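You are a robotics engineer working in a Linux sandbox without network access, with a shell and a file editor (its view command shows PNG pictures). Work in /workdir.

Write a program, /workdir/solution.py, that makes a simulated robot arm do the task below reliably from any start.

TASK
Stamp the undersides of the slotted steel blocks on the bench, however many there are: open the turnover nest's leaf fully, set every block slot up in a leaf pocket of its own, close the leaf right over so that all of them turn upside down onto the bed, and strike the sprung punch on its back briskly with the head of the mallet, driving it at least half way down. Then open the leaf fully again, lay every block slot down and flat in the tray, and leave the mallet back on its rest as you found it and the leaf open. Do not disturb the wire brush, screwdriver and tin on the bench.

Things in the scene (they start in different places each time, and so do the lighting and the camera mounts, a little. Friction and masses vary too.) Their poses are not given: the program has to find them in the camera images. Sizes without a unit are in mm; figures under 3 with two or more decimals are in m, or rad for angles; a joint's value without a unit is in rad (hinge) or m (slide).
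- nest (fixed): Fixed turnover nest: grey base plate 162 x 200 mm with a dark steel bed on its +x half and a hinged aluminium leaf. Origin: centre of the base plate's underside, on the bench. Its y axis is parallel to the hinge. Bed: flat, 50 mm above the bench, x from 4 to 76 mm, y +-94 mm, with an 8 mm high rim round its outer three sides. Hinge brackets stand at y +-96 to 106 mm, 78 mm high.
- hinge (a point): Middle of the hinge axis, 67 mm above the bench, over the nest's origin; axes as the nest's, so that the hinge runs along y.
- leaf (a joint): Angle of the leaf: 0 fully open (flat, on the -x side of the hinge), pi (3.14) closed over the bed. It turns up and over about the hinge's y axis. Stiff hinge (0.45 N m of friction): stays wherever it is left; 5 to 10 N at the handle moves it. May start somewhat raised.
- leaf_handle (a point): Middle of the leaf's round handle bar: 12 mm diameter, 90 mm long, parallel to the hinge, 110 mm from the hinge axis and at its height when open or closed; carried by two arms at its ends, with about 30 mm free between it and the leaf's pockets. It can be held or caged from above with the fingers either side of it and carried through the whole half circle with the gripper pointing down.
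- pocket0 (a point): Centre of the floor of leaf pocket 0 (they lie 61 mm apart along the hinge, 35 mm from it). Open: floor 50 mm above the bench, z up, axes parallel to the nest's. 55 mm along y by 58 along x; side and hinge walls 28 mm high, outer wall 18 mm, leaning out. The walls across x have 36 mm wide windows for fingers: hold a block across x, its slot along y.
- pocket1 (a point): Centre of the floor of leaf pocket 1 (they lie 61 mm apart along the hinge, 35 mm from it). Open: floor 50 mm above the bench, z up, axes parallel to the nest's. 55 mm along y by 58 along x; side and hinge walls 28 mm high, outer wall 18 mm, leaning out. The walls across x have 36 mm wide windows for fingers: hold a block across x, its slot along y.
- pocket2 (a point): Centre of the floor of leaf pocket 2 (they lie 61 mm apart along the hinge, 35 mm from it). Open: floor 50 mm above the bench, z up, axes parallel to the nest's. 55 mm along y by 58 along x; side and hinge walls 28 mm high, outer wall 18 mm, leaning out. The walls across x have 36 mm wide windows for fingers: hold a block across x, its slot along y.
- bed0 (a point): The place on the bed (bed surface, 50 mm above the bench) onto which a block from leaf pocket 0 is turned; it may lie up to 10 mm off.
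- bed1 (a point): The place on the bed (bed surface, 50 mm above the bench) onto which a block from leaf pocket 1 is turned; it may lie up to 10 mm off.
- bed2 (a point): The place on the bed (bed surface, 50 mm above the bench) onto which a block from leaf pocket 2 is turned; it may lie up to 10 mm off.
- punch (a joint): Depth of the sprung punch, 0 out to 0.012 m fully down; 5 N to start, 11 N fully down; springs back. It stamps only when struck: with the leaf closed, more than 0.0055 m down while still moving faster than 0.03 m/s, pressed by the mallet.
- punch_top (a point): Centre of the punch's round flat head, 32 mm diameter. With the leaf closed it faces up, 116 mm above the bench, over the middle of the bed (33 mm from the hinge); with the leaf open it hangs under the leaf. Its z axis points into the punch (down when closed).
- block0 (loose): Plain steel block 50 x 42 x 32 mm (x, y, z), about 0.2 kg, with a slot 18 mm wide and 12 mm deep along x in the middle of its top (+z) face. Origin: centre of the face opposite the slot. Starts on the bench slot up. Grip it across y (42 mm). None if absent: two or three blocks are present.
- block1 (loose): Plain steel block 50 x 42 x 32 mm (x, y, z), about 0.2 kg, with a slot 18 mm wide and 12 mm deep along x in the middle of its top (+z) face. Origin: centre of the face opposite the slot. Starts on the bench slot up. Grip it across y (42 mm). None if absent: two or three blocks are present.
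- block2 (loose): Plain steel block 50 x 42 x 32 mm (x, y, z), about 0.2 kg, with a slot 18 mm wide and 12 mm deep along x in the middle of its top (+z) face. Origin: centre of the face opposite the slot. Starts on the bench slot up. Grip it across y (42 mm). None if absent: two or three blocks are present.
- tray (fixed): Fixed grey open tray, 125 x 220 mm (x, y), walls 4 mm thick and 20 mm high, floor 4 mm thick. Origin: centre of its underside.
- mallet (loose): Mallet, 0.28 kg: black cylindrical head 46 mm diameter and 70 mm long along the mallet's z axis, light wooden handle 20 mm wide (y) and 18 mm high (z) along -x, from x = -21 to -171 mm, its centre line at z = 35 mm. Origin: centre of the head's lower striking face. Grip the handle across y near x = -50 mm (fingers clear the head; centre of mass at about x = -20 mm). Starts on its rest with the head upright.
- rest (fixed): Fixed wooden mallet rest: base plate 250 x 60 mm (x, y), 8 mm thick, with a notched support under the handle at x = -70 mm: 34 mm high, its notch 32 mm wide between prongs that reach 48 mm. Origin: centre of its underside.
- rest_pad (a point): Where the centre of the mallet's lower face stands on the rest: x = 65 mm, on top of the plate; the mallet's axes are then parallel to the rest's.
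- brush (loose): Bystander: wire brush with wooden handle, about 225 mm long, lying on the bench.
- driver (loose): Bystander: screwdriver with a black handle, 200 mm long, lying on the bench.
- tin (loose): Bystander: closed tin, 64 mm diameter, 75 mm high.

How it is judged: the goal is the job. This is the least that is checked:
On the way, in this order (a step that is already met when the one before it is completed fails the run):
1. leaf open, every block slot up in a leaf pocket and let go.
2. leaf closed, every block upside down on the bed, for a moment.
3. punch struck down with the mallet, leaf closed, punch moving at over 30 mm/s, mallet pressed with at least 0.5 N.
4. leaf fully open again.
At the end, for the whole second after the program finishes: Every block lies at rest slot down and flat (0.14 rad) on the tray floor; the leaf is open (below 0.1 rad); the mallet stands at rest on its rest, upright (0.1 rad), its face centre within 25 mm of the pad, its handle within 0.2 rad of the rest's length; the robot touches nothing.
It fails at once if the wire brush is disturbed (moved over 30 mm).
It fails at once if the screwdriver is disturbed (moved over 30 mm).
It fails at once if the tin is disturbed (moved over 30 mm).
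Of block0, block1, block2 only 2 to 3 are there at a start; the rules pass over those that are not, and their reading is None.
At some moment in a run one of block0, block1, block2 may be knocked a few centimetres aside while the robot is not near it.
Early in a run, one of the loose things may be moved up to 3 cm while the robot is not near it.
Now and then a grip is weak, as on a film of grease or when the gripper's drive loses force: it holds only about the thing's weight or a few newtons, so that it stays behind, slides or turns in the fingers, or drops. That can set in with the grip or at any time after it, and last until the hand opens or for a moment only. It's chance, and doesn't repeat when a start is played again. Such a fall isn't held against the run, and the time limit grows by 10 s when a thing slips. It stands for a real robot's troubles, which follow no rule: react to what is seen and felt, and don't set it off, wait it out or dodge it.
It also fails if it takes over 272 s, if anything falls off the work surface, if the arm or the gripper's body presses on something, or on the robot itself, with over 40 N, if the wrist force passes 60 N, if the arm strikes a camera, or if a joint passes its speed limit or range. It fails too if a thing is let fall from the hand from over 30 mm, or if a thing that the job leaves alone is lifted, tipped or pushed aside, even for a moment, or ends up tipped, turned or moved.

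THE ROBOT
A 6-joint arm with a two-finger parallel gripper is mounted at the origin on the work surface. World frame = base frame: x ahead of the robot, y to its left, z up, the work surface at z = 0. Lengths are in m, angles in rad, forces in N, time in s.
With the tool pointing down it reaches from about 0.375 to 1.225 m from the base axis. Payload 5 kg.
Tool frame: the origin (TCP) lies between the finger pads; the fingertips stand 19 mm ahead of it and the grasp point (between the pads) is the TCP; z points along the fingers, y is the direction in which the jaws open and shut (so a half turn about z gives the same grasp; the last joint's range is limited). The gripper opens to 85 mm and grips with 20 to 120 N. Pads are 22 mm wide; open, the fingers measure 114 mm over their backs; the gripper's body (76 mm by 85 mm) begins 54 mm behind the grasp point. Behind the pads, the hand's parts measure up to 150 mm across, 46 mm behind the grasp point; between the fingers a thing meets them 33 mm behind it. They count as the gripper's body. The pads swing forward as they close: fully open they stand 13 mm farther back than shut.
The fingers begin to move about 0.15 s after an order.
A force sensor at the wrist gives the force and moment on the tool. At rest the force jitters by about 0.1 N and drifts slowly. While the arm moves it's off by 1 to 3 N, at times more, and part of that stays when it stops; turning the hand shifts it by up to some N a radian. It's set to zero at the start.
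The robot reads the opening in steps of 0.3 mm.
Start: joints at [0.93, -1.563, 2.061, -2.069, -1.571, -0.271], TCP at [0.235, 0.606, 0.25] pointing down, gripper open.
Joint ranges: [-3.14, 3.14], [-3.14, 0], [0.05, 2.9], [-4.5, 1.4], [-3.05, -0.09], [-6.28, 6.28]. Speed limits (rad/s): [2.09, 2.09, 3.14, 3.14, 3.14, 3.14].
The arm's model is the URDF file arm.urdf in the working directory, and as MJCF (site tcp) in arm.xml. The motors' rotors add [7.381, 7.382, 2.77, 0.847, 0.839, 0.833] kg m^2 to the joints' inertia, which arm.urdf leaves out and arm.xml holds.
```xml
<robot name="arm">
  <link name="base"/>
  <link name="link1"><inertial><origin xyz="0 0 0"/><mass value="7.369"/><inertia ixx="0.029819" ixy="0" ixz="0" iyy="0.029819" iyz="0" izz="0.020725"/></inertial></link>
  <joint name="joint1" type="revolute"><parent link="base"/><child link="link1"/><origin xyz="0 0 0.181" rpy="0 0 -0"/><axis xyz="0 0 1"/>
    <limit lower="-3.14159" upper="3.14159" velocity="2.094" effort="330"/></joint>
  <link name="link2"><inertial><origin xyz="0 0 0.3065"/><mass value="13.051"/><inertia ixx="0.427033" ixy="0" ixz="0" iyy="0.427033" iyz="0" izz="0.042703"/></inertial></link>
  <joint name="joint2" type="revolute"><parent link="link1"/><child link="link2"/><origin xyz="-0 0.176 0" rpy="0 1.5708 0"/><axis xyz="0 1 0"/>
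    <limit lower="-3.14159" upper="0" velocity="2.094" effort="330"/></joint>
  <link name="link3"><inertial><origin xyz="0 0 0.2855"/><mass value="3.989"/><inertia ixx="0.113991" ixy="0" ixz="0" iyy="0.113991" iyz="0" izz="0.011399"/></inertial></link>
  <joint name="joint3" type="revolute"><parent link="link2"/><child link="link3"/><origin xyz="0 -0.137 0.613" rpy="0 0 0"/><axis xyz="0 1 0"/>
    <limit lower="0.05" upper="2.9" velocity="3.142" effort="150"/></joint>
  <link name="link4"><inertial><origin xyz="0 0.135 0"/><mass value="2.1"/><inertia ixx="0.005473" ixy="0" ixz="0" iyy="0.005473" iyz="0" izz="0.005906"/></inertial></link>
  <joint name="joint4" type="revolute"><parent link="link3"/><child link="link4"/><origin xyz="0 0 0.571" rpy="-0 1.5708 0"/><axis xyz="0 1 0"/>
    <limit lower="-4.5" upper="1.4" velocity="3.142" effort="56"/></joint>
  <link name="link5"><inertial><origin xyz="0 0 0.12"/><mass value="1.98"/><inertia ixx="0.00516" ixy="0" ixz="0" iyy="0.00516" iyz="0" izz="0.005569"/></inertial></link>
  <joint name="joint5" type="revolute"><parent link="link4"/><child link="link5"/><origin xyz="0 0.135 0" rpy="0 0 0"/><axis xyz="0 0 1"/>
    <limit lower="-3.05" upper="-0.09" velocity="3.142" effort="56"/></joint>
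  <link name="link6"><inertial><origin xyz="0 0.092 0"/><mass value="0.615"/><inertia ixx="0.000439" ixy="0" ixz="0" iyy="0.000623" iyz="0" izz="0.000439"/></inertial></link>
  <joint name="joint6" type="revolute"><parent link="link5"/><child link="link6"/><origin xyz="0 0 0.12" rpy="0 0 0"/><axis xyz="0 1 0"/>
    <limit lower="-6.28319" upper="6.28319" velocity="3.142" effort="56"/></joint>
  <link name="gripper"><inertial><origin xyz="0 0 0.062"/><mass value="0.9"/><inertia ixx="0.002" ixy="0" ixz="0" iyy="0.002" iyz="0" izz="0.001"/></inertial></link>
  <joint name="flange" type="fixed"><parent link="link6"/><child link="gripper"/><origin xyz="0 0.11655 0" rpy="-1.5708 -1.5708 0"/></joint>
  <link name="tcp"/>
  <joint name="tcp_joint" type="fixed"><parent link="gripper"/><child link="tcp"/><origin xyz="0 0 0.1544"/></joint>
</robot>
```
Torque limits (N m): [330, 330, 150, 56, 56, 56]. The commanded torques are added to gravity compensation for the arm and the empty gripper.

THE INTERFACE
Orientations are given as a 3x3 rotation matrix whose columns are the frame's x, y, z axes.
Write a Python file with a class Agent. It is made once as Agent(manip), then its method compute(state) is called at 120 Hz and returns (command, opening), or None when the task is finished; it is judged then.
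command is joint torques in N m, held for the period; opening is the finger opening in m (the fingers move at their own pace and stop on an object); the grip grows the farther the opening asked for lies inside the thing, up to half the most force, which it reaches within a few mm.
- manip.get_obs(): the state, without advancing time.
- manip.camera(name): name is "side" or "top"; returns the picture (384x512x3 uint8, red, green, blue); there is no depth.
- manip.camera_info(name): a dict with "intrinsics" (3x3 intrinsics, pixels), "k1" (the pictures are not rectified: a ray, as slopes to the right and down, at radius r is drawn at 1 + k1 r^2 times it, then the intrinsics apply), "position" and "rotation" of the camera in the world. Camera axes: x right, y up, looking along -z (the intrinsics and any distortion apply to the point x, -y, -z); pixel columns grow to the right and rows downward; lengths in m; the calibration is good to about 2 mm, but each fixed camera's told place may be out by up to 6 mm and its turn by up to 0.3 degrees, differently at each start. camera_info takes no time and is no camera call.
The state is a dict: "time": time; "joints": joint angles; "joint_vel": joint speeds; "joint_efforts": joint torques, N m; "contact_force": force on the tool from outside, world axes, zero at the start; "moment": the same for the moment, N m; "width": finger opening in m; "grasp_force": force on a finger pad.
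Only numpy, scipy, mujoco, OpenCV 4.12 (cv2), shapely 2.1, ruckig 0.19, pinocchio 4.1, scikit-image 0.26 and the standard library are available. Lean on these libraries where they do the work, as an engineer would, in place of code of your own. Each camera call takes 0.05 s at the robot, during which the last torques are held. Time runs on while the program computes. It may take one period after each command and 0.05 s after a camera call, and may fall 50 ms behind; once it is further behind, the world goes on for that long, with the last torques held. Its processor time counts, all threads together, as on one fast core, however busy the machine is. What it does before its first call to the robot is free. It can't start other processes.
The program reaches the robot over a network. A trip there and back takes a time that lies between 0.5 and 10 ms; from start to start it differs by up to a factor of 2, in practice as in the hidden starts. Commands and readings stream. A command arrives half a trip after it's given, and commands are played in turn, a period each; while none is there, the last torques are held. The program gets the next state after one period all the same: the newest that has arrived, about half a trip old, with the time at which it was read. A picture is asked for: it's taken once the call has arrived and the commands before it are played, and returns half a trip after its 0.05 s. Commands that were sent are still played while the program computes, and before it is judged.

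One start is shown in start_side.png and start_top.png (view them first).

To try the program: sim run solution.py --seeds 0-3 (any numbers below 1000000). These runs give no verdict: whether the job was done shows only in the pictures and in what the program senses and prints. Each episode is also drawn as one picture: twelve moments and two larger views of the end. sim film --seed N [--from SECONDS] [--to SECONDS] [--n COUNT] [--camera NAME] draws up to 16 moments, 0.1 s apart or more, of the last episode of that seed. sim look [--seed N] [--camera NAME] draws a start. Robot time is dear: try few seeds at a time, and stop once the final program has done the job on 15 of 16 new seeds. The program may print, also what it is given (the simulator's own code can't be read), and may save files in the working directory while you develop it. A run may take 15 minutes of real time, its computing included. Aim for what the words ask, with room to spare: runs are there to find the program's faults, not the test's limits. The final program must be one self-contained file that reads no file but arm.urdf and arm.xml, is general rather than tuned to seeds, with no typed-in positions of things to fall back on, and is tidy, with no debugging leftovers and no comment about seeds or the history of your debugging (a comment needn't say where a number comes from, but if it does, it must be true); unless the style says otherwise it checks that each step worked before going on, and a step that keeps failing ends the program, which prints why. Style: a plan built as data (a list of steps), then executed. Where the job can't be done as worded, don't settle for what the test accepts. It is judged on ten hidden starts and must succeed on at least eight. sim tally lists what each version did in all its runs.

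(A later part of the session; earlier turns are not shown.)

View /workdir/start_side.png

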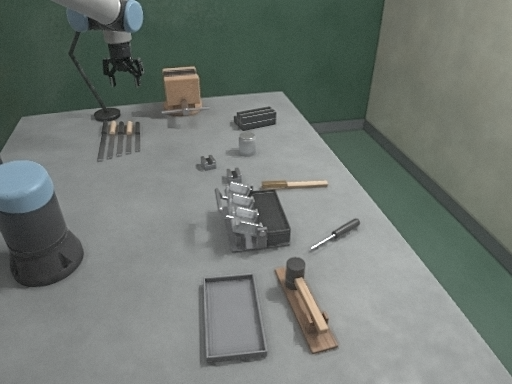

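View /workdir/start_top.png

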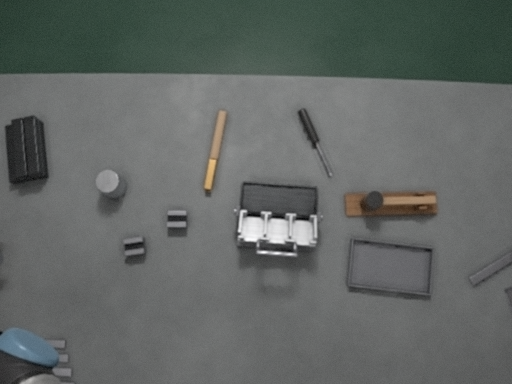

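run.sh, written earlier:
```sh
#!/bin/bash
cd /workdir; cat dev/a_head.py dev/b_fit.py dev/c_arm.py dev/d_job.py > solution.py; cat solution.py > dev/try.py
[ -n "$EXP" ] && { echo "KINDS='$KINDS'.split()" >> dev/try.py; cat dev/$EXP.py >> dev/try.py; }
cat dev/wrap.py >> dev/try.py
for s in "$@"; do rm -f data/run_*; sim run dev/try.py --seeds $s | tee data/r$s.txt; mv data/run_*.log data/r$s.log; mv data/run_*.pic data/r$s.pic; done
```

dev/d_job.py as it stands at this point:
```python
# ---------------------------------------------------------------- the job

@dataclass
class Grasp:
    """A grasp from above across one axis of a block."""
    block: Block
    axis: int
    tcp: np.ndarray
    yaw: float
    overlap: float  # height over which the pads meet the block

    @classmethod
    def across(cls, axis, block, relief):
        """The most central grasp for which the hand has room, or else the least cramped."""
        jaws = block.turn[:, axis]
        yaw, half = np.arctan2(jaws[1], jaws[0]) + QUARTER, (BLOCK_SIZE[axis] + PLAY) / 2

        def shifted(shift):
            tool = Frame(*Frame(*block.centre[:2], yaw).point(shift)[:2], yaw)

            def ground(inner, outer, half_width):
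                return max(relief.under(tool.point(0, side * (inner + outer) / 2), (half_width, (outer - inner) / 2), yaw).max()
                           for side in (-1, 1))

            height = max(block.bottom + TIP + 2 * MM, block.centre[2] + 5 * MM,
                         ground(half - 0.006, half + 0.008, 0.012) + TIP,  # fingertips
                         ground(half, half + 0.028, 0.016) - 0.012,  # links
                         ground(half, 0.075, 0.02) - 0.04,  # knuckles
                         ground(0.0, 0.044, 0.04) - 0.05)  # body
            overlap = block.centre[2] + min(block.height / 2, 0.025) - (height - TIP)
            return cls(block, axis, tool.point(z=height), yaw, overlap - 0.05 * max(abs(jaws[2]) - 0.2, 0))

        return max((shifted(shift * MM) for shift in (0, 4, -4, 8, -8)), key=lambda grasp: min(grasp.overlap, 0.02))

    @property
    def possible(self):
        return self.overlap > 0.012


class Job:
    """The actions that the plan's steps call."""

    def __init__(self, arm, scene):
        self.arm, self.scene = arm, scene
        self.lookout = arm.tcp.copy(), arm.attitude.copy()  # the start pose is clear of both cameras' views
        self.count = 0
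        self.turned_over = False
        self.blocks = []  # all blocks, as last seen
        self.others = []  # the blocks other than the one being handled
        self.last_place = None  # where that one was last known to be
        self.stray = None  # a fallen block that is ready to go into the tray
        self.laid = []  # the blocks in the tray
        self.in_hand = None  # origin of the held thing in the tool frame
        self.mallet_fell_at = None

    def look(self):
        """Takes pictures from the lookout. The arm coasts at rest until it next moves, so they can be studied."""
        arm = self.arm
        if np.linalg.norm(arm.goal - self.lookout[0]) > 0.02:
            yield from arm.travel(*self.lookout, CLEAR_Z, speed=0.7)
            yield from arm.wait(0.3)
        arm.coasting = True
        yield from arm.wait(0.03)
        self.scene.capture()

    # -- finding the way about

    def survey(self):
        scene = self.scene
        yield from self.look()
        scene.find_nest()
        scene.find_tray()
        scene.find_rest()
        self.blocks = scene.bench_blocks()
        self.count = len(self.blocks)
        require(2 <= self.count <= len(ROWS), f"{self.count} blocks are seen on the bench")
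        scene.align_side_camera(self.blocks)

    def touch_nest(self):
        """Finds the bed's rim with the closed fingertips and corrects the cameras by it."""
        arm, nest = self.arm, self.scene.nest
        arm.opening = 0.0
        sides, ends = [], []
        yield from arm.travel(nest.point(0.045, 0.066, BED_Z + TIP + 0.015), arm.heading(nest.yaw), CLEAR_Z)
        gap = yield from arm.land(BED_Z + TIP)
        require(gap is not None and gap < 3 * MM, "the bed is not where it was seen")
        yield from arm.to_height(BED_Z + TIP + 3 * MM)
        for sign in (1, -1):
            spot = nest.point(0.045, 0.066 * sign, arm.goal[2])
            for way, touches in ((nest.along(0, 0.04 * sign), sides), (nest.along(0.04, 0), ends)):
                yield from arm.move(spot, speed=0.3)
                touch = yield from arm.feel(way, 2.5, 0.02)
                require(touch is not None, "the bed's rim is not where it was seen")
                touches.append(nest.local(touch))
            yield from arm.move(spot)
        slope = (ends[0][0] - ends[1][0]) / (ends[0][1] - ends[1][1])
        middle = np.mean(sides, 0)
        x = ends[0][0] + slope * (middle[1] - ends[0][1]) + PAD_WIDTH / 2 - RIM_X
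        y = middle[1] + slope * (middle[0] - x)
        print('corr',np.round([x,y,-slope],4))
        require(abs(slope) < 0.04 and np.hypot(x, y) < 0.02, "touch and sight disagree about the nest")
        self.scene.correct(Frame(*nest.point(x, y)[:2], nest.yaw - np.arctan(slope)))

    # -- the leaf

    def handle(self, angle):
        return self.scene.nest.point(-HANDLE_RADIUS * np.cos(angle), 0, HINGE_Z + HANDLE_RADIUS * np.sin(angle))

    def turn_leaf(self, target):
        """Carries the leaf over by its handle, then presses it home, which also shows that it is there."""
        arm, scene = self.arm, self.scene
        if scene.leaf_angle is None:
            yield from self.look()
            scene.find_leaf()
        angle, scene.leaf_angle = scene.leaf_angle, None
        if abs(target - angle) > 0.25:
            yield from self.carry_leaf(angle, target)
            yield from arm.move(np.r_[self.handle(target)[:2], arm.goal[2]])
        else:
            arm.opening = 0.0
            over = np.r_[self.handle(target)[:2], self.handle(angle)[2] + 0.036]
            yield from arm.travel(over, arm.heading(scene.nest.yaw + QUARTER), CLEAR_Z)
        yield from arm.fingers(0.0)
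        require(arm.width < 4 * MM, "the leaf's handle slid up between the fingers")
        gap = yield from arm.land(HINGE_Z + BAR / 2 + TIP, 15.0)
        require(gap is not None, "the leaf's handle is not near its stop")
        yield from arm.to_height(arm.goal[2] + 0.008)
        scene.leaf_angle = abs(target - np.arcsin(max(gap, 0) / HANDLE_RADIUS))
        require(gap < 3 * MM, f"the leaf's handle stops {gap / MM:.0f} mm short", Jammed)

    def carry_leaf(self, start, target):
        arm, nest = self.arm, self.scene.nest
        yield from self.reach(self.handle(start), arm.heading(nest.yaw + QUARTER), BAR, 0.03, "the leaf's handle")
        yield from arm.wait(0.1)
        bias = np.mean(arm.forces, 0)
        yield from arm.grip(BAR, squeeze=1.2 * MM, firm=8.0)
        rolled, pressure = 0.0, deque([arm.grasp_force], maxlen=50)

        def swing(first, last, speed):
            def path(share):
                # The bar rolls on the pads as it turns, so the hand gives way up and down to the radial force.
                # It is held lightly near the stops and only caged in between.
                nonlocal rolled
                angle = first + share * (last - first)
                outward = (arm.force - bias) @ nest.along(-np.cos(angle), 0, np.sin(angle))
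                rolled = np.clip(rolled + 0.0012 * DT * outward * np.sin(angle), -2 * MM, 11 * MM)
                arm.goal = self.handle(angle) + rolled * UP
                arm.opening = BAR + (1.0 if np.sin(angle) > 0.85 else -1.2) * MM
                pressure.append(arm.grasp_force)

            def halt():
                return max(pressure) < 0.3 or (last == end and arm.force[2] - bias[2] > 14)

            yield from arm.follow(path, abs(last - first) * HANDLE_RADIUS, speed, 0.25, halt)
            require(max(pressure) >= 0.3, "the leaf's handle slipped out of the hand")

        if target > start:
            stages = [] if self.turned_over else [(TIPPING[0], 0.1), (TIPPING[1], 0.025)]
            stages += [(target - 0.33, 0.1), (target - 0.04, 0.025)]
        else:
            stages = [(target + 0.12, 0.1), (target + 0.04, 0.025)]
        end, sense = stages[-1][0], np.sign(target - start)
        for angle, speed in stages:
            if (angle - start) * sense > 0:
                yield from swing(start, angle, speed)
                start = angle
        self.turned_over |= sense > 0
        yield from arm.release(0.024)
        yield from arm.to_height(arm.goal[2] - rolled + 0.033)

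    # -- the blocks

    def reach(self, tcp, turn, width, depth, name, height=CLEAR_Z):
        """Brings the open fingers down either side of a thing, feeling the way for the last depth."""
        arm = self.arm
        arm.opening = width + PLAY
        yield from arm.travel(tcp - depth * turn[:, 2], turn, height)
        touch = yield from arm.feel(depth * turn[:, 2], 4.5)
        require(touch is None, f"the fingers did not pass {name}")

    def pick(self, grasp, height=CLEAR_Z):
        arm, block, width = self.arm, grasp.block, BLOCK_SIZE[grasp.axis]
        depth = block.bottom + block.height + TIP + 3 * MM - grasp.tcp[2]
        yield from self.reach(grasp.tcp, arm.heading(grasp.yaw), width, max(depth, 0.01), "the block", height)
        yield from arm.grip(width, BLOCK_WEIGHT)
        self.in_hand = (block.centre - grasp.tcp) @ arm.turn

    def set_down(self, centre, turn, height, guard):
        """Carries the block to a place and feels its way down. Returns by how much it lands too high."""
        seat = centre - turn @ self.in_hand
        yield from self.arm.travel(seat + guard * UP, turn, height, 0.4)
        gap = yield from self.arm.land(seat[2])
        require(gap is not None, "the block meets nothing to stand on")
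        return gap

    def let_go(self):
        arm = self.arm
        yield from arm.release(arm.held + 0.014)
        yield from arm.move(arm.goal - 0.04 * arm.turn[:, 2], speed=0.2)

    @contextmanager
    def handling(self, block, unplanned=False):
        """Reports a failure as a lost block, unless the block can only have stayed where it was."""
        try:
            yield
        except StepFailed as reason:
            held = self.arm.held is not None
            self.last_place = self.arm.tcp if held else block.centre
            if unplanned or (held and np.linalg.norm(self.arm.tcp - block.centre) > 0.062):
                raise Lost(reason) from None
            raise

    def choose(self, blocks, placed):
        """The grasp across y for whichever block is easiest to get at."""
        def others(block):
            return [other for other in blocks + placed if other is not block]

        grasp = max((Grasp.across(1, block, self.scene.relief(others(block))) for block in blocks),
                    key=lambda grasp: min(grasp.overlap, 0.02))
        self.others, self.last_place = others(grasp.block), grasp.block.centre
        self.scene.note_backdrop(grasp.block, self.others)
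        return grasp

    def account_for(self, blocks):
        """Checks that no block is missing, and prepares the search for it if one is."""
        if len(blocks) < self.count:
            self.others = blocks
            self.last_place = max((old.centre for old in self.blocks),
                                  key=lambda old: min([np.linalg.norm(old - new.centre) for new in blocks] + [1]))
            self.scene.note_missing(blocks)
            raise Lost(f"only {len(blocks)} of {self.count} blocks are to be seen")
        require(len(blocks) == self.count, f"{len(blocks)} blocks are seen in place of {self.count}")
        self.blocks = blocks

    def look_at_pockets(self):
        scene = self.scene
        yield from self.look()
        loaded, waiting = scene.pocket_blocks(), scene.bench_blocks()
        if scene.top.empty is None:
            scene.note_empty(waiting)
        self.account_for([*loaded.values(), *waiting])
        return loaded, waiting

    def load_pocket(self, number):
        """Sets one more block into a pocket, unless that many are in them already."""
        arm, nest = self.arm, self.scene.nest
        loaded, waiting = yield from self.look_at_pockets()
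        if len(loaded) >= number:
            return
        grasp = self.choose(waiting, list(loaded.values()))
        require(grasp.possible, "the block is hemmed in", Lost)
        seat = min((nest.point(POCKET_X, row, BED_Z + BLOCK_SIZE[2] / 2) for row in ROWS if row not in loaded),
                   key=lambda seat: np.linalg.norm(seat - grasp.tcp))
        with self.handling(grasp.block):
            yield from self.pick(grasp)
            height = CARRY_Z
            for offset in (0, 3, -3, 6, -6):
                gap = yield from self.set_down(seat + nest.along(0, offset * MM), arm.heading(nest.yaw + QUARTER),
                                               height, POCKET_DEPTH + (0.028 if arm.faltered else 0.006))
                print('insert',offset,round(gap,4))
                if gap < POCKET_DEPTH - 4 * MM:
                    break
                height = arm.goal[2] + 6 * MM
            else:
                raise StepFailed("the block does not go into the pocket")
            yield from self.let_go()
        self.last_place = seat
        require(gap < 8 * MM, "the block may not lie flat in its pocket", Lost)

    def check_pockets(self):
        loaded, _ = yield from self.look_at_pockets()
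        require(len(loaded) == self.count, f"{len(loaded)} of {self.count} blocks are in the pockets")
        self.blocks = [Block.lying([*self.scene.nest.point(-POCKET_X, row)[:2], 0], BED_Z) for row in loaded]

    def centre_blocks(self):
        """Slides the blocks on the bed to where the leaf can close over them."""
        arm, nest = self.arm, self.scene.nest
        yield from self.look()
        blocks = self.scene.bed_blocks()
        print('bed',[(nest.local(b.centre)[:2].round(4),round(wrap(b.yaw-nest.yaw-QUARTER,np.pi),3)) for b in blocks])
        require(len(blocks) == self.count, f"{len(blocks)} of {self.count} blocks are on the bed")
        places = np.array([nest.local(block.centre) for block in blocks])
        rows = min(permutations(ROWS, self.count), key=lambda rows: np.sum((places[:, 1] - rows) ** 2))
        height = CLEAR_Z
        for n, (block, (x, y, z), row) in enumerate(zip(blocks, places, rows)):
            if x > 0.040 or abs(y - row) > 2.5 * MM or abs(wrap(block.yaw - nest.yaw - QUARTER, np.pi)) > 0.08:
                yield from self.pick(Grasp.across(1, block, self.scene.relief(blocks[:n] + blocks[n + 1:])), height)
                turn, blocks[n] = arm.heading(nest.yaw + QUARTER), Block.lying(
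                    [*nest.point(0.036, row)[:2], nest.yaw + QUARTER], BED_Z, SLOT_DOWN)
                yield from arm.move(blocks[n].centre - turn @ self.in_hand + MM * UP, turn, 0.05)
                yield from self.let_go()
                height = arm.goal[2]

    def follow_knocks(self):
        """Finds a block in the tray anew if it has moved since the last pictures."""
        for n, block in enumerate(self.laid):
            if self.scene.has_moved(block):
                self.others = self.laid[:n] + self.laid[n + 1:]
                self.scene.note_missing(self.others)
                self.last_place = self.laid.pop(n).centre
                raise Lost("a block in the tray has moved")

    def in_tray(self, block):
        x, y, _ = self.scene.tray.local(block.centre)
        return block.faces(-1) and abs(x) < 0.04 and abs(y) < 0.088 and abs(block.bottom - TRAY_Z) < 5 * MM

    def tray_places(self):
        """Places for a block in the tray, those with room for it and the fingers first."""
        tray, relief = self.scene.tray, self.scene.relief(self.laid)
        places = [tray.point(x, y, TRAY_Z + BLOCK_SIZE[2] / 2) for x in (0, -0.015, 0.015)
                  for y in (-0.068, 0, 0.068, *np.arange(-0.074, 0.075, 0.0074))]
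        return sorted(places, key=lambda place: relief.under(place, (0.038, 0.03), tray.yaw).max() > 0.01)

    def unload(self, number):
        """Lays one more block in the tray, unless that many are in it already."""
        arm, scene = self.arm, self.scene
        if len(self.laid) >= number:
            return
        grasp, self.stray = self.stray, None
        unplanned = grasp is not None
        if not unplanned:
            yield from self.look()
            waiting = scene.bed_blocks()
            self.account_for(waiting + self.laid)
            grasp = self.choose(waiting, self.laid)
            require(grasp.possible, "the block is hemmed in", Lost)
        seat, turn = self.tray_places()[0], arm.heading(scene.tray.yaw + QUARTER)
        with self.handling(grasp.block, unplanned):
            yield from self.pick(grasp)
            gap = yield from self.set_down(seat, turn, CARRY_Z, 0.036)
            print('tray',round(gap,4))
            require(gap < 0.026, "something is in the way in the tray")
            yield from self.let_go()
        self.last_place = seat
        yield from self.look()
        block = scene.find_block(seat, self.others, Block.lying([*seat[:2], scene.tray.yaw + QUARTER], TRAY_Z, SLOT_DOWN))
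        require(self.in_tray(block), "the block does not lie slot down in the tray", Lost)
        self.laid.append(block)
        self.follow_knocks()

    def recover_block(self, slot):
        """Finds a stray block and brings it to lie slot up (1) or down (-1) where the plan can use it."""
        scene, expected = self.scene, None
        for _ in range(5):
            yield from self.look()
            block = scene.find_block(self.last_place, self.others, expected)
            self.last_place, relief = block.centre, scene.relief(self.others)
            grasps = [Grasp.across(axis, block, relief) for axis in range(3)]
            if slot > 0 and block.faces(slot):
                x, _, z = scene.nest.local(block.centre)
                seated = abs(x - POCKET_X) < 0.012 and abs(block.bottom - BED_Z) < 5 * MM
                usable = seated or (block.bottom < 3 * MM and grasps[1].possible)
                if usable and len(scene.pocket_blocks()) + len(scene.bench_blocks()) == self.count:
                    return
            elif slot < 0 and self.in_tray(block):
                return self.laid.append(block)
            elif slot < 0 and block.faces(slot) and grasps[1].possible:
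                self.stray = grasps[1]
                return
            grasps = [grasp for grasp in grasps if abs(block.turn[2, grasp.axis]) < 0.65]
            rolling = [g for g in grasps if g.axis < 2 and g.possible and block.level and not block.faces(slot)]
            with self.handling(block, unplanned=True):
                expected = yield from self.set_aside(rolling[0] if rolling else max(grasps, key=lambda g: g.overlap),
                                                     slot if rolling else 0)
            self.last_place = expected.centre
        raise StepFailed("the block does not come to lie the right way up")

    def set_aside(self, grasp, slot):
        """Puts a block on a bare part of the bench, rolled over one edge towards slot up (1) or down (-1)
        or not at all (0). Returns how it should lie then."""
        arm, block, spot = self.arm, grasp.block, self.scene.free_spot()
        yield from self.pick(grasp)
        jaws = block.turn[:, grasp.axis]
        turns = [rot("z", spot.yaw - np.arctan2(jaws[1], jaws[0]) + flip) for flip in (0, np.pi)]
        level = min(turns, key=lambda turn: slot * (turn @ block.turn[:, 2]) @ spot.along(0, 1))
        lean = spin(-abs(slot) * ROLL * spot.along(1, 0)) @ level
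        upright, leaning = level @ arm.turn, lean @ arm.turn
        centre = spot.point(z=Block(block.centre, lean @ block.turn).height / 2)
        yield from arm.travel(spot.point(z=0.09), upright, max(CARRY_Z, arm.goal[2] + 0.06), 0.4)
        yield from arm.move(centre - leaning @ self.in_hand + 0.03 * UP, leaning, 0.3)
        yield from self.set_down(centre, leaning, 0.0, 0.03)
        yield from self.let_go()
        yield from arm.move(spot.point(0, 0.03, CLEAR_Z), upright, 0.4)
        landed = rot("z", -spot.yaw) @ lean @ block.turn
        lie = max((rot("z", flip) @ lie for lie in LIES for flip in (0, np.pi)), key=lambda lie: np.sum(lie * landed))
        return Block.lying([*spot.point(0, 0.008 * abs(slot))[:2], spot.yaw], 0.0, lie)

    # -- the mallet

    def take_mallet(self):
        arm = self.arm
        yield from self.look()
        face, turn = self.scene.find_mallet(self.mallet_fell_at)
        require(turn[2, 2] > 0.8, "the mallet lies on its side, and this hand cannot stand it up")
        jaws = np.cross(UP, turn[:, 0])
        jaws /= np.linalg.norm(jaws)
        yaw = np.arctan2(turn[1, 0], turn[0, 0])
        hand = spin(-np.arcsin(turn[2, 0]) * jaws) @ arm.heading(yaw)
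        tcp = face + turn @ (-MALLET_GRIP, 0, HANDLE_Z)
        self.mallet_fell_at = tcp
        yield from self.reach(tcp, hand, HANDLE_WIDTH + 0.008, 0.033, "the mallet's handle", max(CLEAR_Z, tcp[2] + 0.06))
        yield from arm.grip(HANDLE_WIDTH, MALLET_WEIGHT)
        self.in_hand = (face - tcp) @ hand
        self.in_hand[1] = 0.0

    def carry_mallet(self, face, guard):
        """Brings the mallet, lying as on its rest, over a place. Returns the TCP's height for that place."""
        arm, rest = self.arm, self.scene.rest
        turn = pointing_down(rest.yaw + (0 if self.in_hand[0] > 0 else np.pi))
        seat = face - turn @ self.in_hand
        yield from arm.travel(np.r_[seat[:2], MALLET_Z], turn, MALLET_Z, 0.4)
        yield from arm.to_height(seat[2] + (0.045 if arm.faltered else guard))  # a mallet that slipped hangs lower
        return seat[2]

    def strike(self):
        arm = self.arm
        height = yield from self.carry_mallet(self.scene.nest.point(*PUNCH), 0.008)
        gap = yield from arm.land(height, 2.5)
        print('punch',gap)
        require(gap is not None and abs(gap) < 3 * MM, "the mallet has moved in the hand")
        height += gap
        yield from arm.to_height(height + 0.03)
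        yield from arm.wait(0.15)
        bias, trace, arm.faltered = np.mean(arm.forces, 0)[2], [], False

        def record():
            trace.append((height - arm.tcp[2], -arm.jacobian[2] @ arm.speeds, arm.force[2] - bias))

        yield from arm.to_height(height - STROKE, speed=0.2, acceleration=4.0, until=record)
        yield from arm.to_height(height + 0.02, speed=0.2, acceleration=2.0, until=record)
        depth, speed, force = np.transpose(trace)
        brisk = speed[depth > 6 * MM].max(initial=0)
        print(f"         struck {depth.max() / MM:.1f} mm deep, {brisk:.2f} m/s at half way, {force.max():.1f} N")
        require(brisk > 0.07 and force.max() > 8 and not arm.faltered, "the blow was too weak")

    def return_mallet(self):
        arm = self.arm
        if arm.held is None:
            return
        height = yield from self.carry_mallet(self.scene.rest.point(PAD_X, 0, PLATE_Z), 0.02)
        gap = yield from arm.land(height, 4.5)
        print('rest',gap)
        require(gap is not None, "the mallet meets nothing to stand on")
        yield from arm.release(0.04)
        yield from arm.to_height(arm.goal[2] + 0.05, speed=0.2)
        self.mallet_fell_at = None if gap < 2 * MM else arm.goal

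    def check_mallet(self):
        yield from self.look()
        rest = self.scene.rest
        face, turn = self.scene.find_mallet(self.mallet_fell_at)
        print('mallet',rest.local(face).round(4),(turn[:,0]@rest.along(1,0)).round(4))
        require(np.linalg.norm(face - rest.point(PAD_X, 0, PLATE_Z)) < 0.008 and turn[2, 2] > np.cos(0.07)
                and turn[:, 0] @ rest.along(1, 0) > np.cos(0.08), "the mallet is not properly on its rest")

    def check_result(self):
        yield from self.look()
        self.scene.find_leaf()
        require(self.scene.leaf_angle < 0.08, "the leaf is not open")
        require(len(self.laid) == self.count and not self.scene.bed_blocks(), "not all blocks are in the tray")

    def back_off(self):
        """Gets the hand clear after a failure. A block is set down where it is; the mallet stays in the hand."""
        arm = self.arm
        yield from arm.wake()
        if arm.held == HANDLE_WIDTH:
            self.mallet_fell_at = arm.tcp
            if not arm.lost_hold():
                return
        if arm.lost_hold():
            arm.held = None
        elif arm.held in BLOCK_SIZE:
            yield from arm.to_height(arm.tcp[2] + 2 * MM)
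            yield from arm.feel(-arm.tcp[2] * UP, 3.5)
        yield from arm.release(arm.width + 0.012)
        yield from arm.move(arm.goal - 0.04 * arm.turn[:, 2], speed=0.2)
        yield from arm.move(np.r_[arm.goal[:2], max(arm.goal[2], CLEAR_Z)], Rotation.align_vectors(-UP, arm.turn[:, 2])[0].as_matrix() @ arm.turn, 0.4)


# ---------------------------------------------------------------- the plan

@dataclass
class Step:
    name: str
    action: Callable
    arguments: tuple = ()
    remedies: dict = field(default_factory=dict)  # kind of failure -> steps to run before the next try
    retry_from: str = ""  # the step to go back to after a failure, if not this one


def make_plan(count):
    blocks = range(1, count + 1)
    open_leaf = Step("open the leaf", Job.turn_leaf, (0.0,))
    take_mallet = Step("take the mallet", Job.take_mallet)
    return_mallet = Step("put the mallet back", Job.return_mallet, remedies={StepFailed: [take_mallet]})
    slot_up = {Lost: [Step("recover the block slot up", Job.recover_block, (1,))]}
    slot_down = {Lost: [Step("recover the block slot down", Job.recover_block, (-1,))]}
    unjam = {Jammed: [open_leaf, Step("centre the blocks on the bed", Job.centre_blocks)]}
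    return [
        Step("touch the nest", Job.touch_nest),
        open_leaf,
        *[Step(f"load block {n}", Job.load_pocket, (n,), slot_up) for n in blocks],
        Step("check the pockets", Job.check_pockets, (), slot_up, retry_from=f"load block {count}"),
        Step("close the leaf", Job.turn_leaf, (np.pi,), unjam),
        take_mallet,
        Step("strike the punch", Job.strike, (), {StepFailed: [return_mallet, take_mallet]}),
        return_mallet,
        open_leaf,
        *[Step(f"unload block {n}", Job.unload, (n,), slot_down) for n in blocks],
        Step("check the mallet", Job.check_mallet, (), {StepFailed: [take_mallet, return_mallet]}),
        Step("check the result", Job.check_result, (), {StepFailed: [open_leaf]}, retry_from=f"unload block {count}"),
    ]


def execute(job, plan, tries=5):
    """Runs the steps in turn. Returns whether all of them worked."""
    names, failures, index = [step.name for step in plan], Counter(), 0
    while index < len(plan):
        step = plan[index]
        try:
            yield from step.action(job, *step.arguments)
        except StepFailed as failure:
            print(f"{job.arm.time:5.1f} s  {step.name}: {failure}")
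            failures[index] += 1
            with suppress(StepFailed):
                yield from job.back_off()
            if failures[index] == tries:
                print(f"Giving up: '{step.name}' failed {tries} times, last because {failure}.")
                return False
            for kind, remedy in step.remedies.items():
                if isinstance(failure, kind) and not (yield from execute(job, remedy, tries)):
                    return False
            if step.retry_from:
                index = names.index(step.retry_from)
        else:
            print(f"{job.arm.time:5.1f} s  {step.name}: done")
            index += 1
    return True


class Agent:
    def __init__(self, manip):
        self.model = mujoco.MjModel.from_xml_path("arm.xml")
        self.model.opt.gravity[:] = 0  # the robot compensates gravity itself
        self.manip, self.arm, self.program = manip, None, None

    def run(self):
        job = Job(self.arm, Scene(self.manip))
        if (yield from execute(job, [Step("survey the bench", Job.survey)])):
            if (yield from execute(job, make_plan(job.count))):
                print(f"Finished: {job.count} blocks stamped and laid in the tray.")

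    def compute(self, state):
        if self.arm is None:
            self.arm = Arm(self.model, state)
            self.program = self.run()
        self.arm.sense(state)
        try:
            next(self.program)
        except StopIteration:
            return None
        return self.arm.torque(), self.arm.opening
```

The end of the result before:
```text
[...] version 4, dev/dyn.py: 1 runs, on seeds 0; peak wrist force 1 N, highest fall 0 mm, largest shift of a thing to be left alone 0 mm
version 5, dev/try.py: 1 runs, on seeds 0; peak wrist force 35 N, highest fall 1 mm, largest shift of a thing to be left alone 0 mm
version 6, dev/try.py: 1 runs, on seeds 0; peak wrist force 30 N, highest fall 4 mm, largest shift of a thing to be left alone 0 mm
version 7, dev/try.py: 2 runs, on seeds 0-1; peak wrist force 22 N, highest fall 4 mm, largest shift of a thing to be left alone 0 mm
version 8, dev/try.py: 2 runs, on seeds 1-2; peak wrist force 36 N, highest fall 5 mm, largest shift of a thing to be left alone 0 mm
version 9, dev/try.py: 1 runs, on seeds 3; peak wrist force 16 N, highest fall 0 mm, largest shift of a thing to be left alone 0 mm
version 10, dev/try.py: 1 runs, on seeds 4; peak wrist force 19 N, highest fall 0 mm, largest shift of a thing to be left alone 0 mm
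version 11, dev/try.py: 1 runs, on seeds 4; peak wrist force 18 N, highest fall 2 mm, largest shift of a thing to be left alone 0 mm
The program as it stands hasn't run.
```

```bash
cd /workdir && python - <<'E'
p='dev/d_job.py'; s=open(p).read()
s=s.replace('''        require(self.in_tray(block), "the block does not lie slot down in the tray", Lost)
''','''        require(self.in_tray(block) and np.linalg.norm(block.centre - seat) < 0.015,
                "the block does not lie in the tray as it was put", Lost)
''')
s=s.replace('''    def recover_block(self, slot):''','''    def feels_flat(self, block):
        """Touches a block's top, as the cameras can miss that it leans on a wall."""
        arm, tcp = self.arm, np.r_[block.centre[:2], block.bottom + block.height + TIP]
        arm.opening = 0.02
        yield from arm.travel(tcp + 0.025 * UP, arm.heading(block.yaw), CLEAR_Z)
        gap = yield from arm.land(tcp[2])
        yield from arm.to_height(tcp[2] + 0.03)
        return gap is not None and abs(gap) < 2.5 * MM

    def recover_block(self, slot):''')
s=s.replace('''                x, _, z = scene.nest.local(block.centre)
                seated = abs(x - POCKET_X) < 0.012 and abs(block.bottom - BED_Z) < 5 * MM
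                usable = seated or (block.bottom < 3 * MM and grasps[1].possible)
                if usable and len(scene.pocket_blocks()) + len(scene.bench_blocks()) == self.count:
                    return
            elif slot < 0 and self.in_tray(block):
                return self.laid.append(block)
''','''                if len(scene.pocket_blocks()) + len(scene.bench_blocks()) == self.count:
                    if block.bottom < 3 * MM and grasps[1].possible:
                        return
                    if self.in_pocket(block) and (yield from self.feels_flat(block)):
                        return
            elif slot < 0 and self.in_tray(block):
                if (yield from self.feels_flat(block)):
                    return self.laid.append(block)
''')
s=s.replace('''    def in_tray(self, block):''','''    def in_pocket(self, block):
        x, y, _ = self.scene.nest.local(block.centre)
        return abs(x - POCKET_X) < 0.012 and abs(y) < 0.07 and abs(block.bottom - BED_Z) < 5 * MM

    def in_tray(self, block):''')
open(p,'w').write(s)
E
dev/run.sh 5
```

```text
seed 5: ran (200.33 s, 9.79 s of it while the program computed)
  peaks (forces smoothed over 0.04 s; joint_speed as a share of its limit): {'wrist_N': 22.08, 'joint_speed': 0.66}
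  printed:
      0.0 s  survey the bench: done
       [computed 2.8 s]
    corr [ 0.0022 -0.0012  0.0019]
     14.8 s  touch the nest: done
     19.2 s  open the leaf: done
    insert 0 -0.0
     31.3 s  load block 1: done
    insert 0 0.0001
     43.5 s  load block 2: done
    insert 0 0.0
     55.9 s  load block 3: done
     58.4 s  check the pockets: done
     72.0 s  close the leaf: the leaf's handle stops 25 mm short
     83.0 s  open the leaf: done
       bedfit 0.89 0.23
       bedfit 0.87 0.22
       bedfit 0.87 0.22
    bed [(array([ 0.0492, -0.0622]), np.float64(-0.145)), (array([ 0.0457, -0.0004]), np.float64(0.05)), (array([0.0484, 0.0595]), np.float64(-0.143))]
       [grip weak t=91.33 g=30.6 w=0.0416 z=0.078]
       [grip ok/over t=91.41 g=18.0 w=0.0416 z=0.078]
    101.5 s  centre the blocks on the bed: done
    113.7 s  close the leaf: done
       mallet gain 0.57
    122.4 s  take the mallet: done
    punch 9.142657610994309e-05
             struck 10.1 mm deep, 0.12 m/s at half way, 9.3 N
    126.9 s  strike the punch: done
    rest 9.999294779632073e-05
    131.4 s  put the mallet back: done
    143.2 s  open the leaf: done
       bedfit 0.9 0.22
       bedfit 0.9 0.18
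       bedfit 0.9 0.16
    tray 0.0002
       confirm 0.249 0.247 0.808
    158.9 s  unload block 1: done
       bedfit 0.9 0.18
       bedfit 0.9 0.14
    tray 0.0002
       confirm 0.214 0.214 0.751
    173.4 s  unload block 2: done
       bedfit 0.89 0.19
       [grip weak t=180.16 g=31.8 w=0.0416 z=0.071]
    180.5 s  unload block 3: the thing slipped out of the hand
       [grip ok/over t=180.54 g=0.0 w=0.0279 z=0.122]
       bedfit 0.89 0.15
    tray 0.0002
       confirm 0.249 0.249 1.054
    196.2 s  unload block 3: done
       mallet gain 0.57
    mallet [0.065 0.    0.008] 1.0
    197.7 s  check the mallet: done
    198.3 s  check the result: done
    Finished: 3 blocks stamped and laid in the tray.
seed 5 drawn, picture: /workdir/pics/film_38_5.png
1 run
```

View /workdir/pics/film_38_5.png

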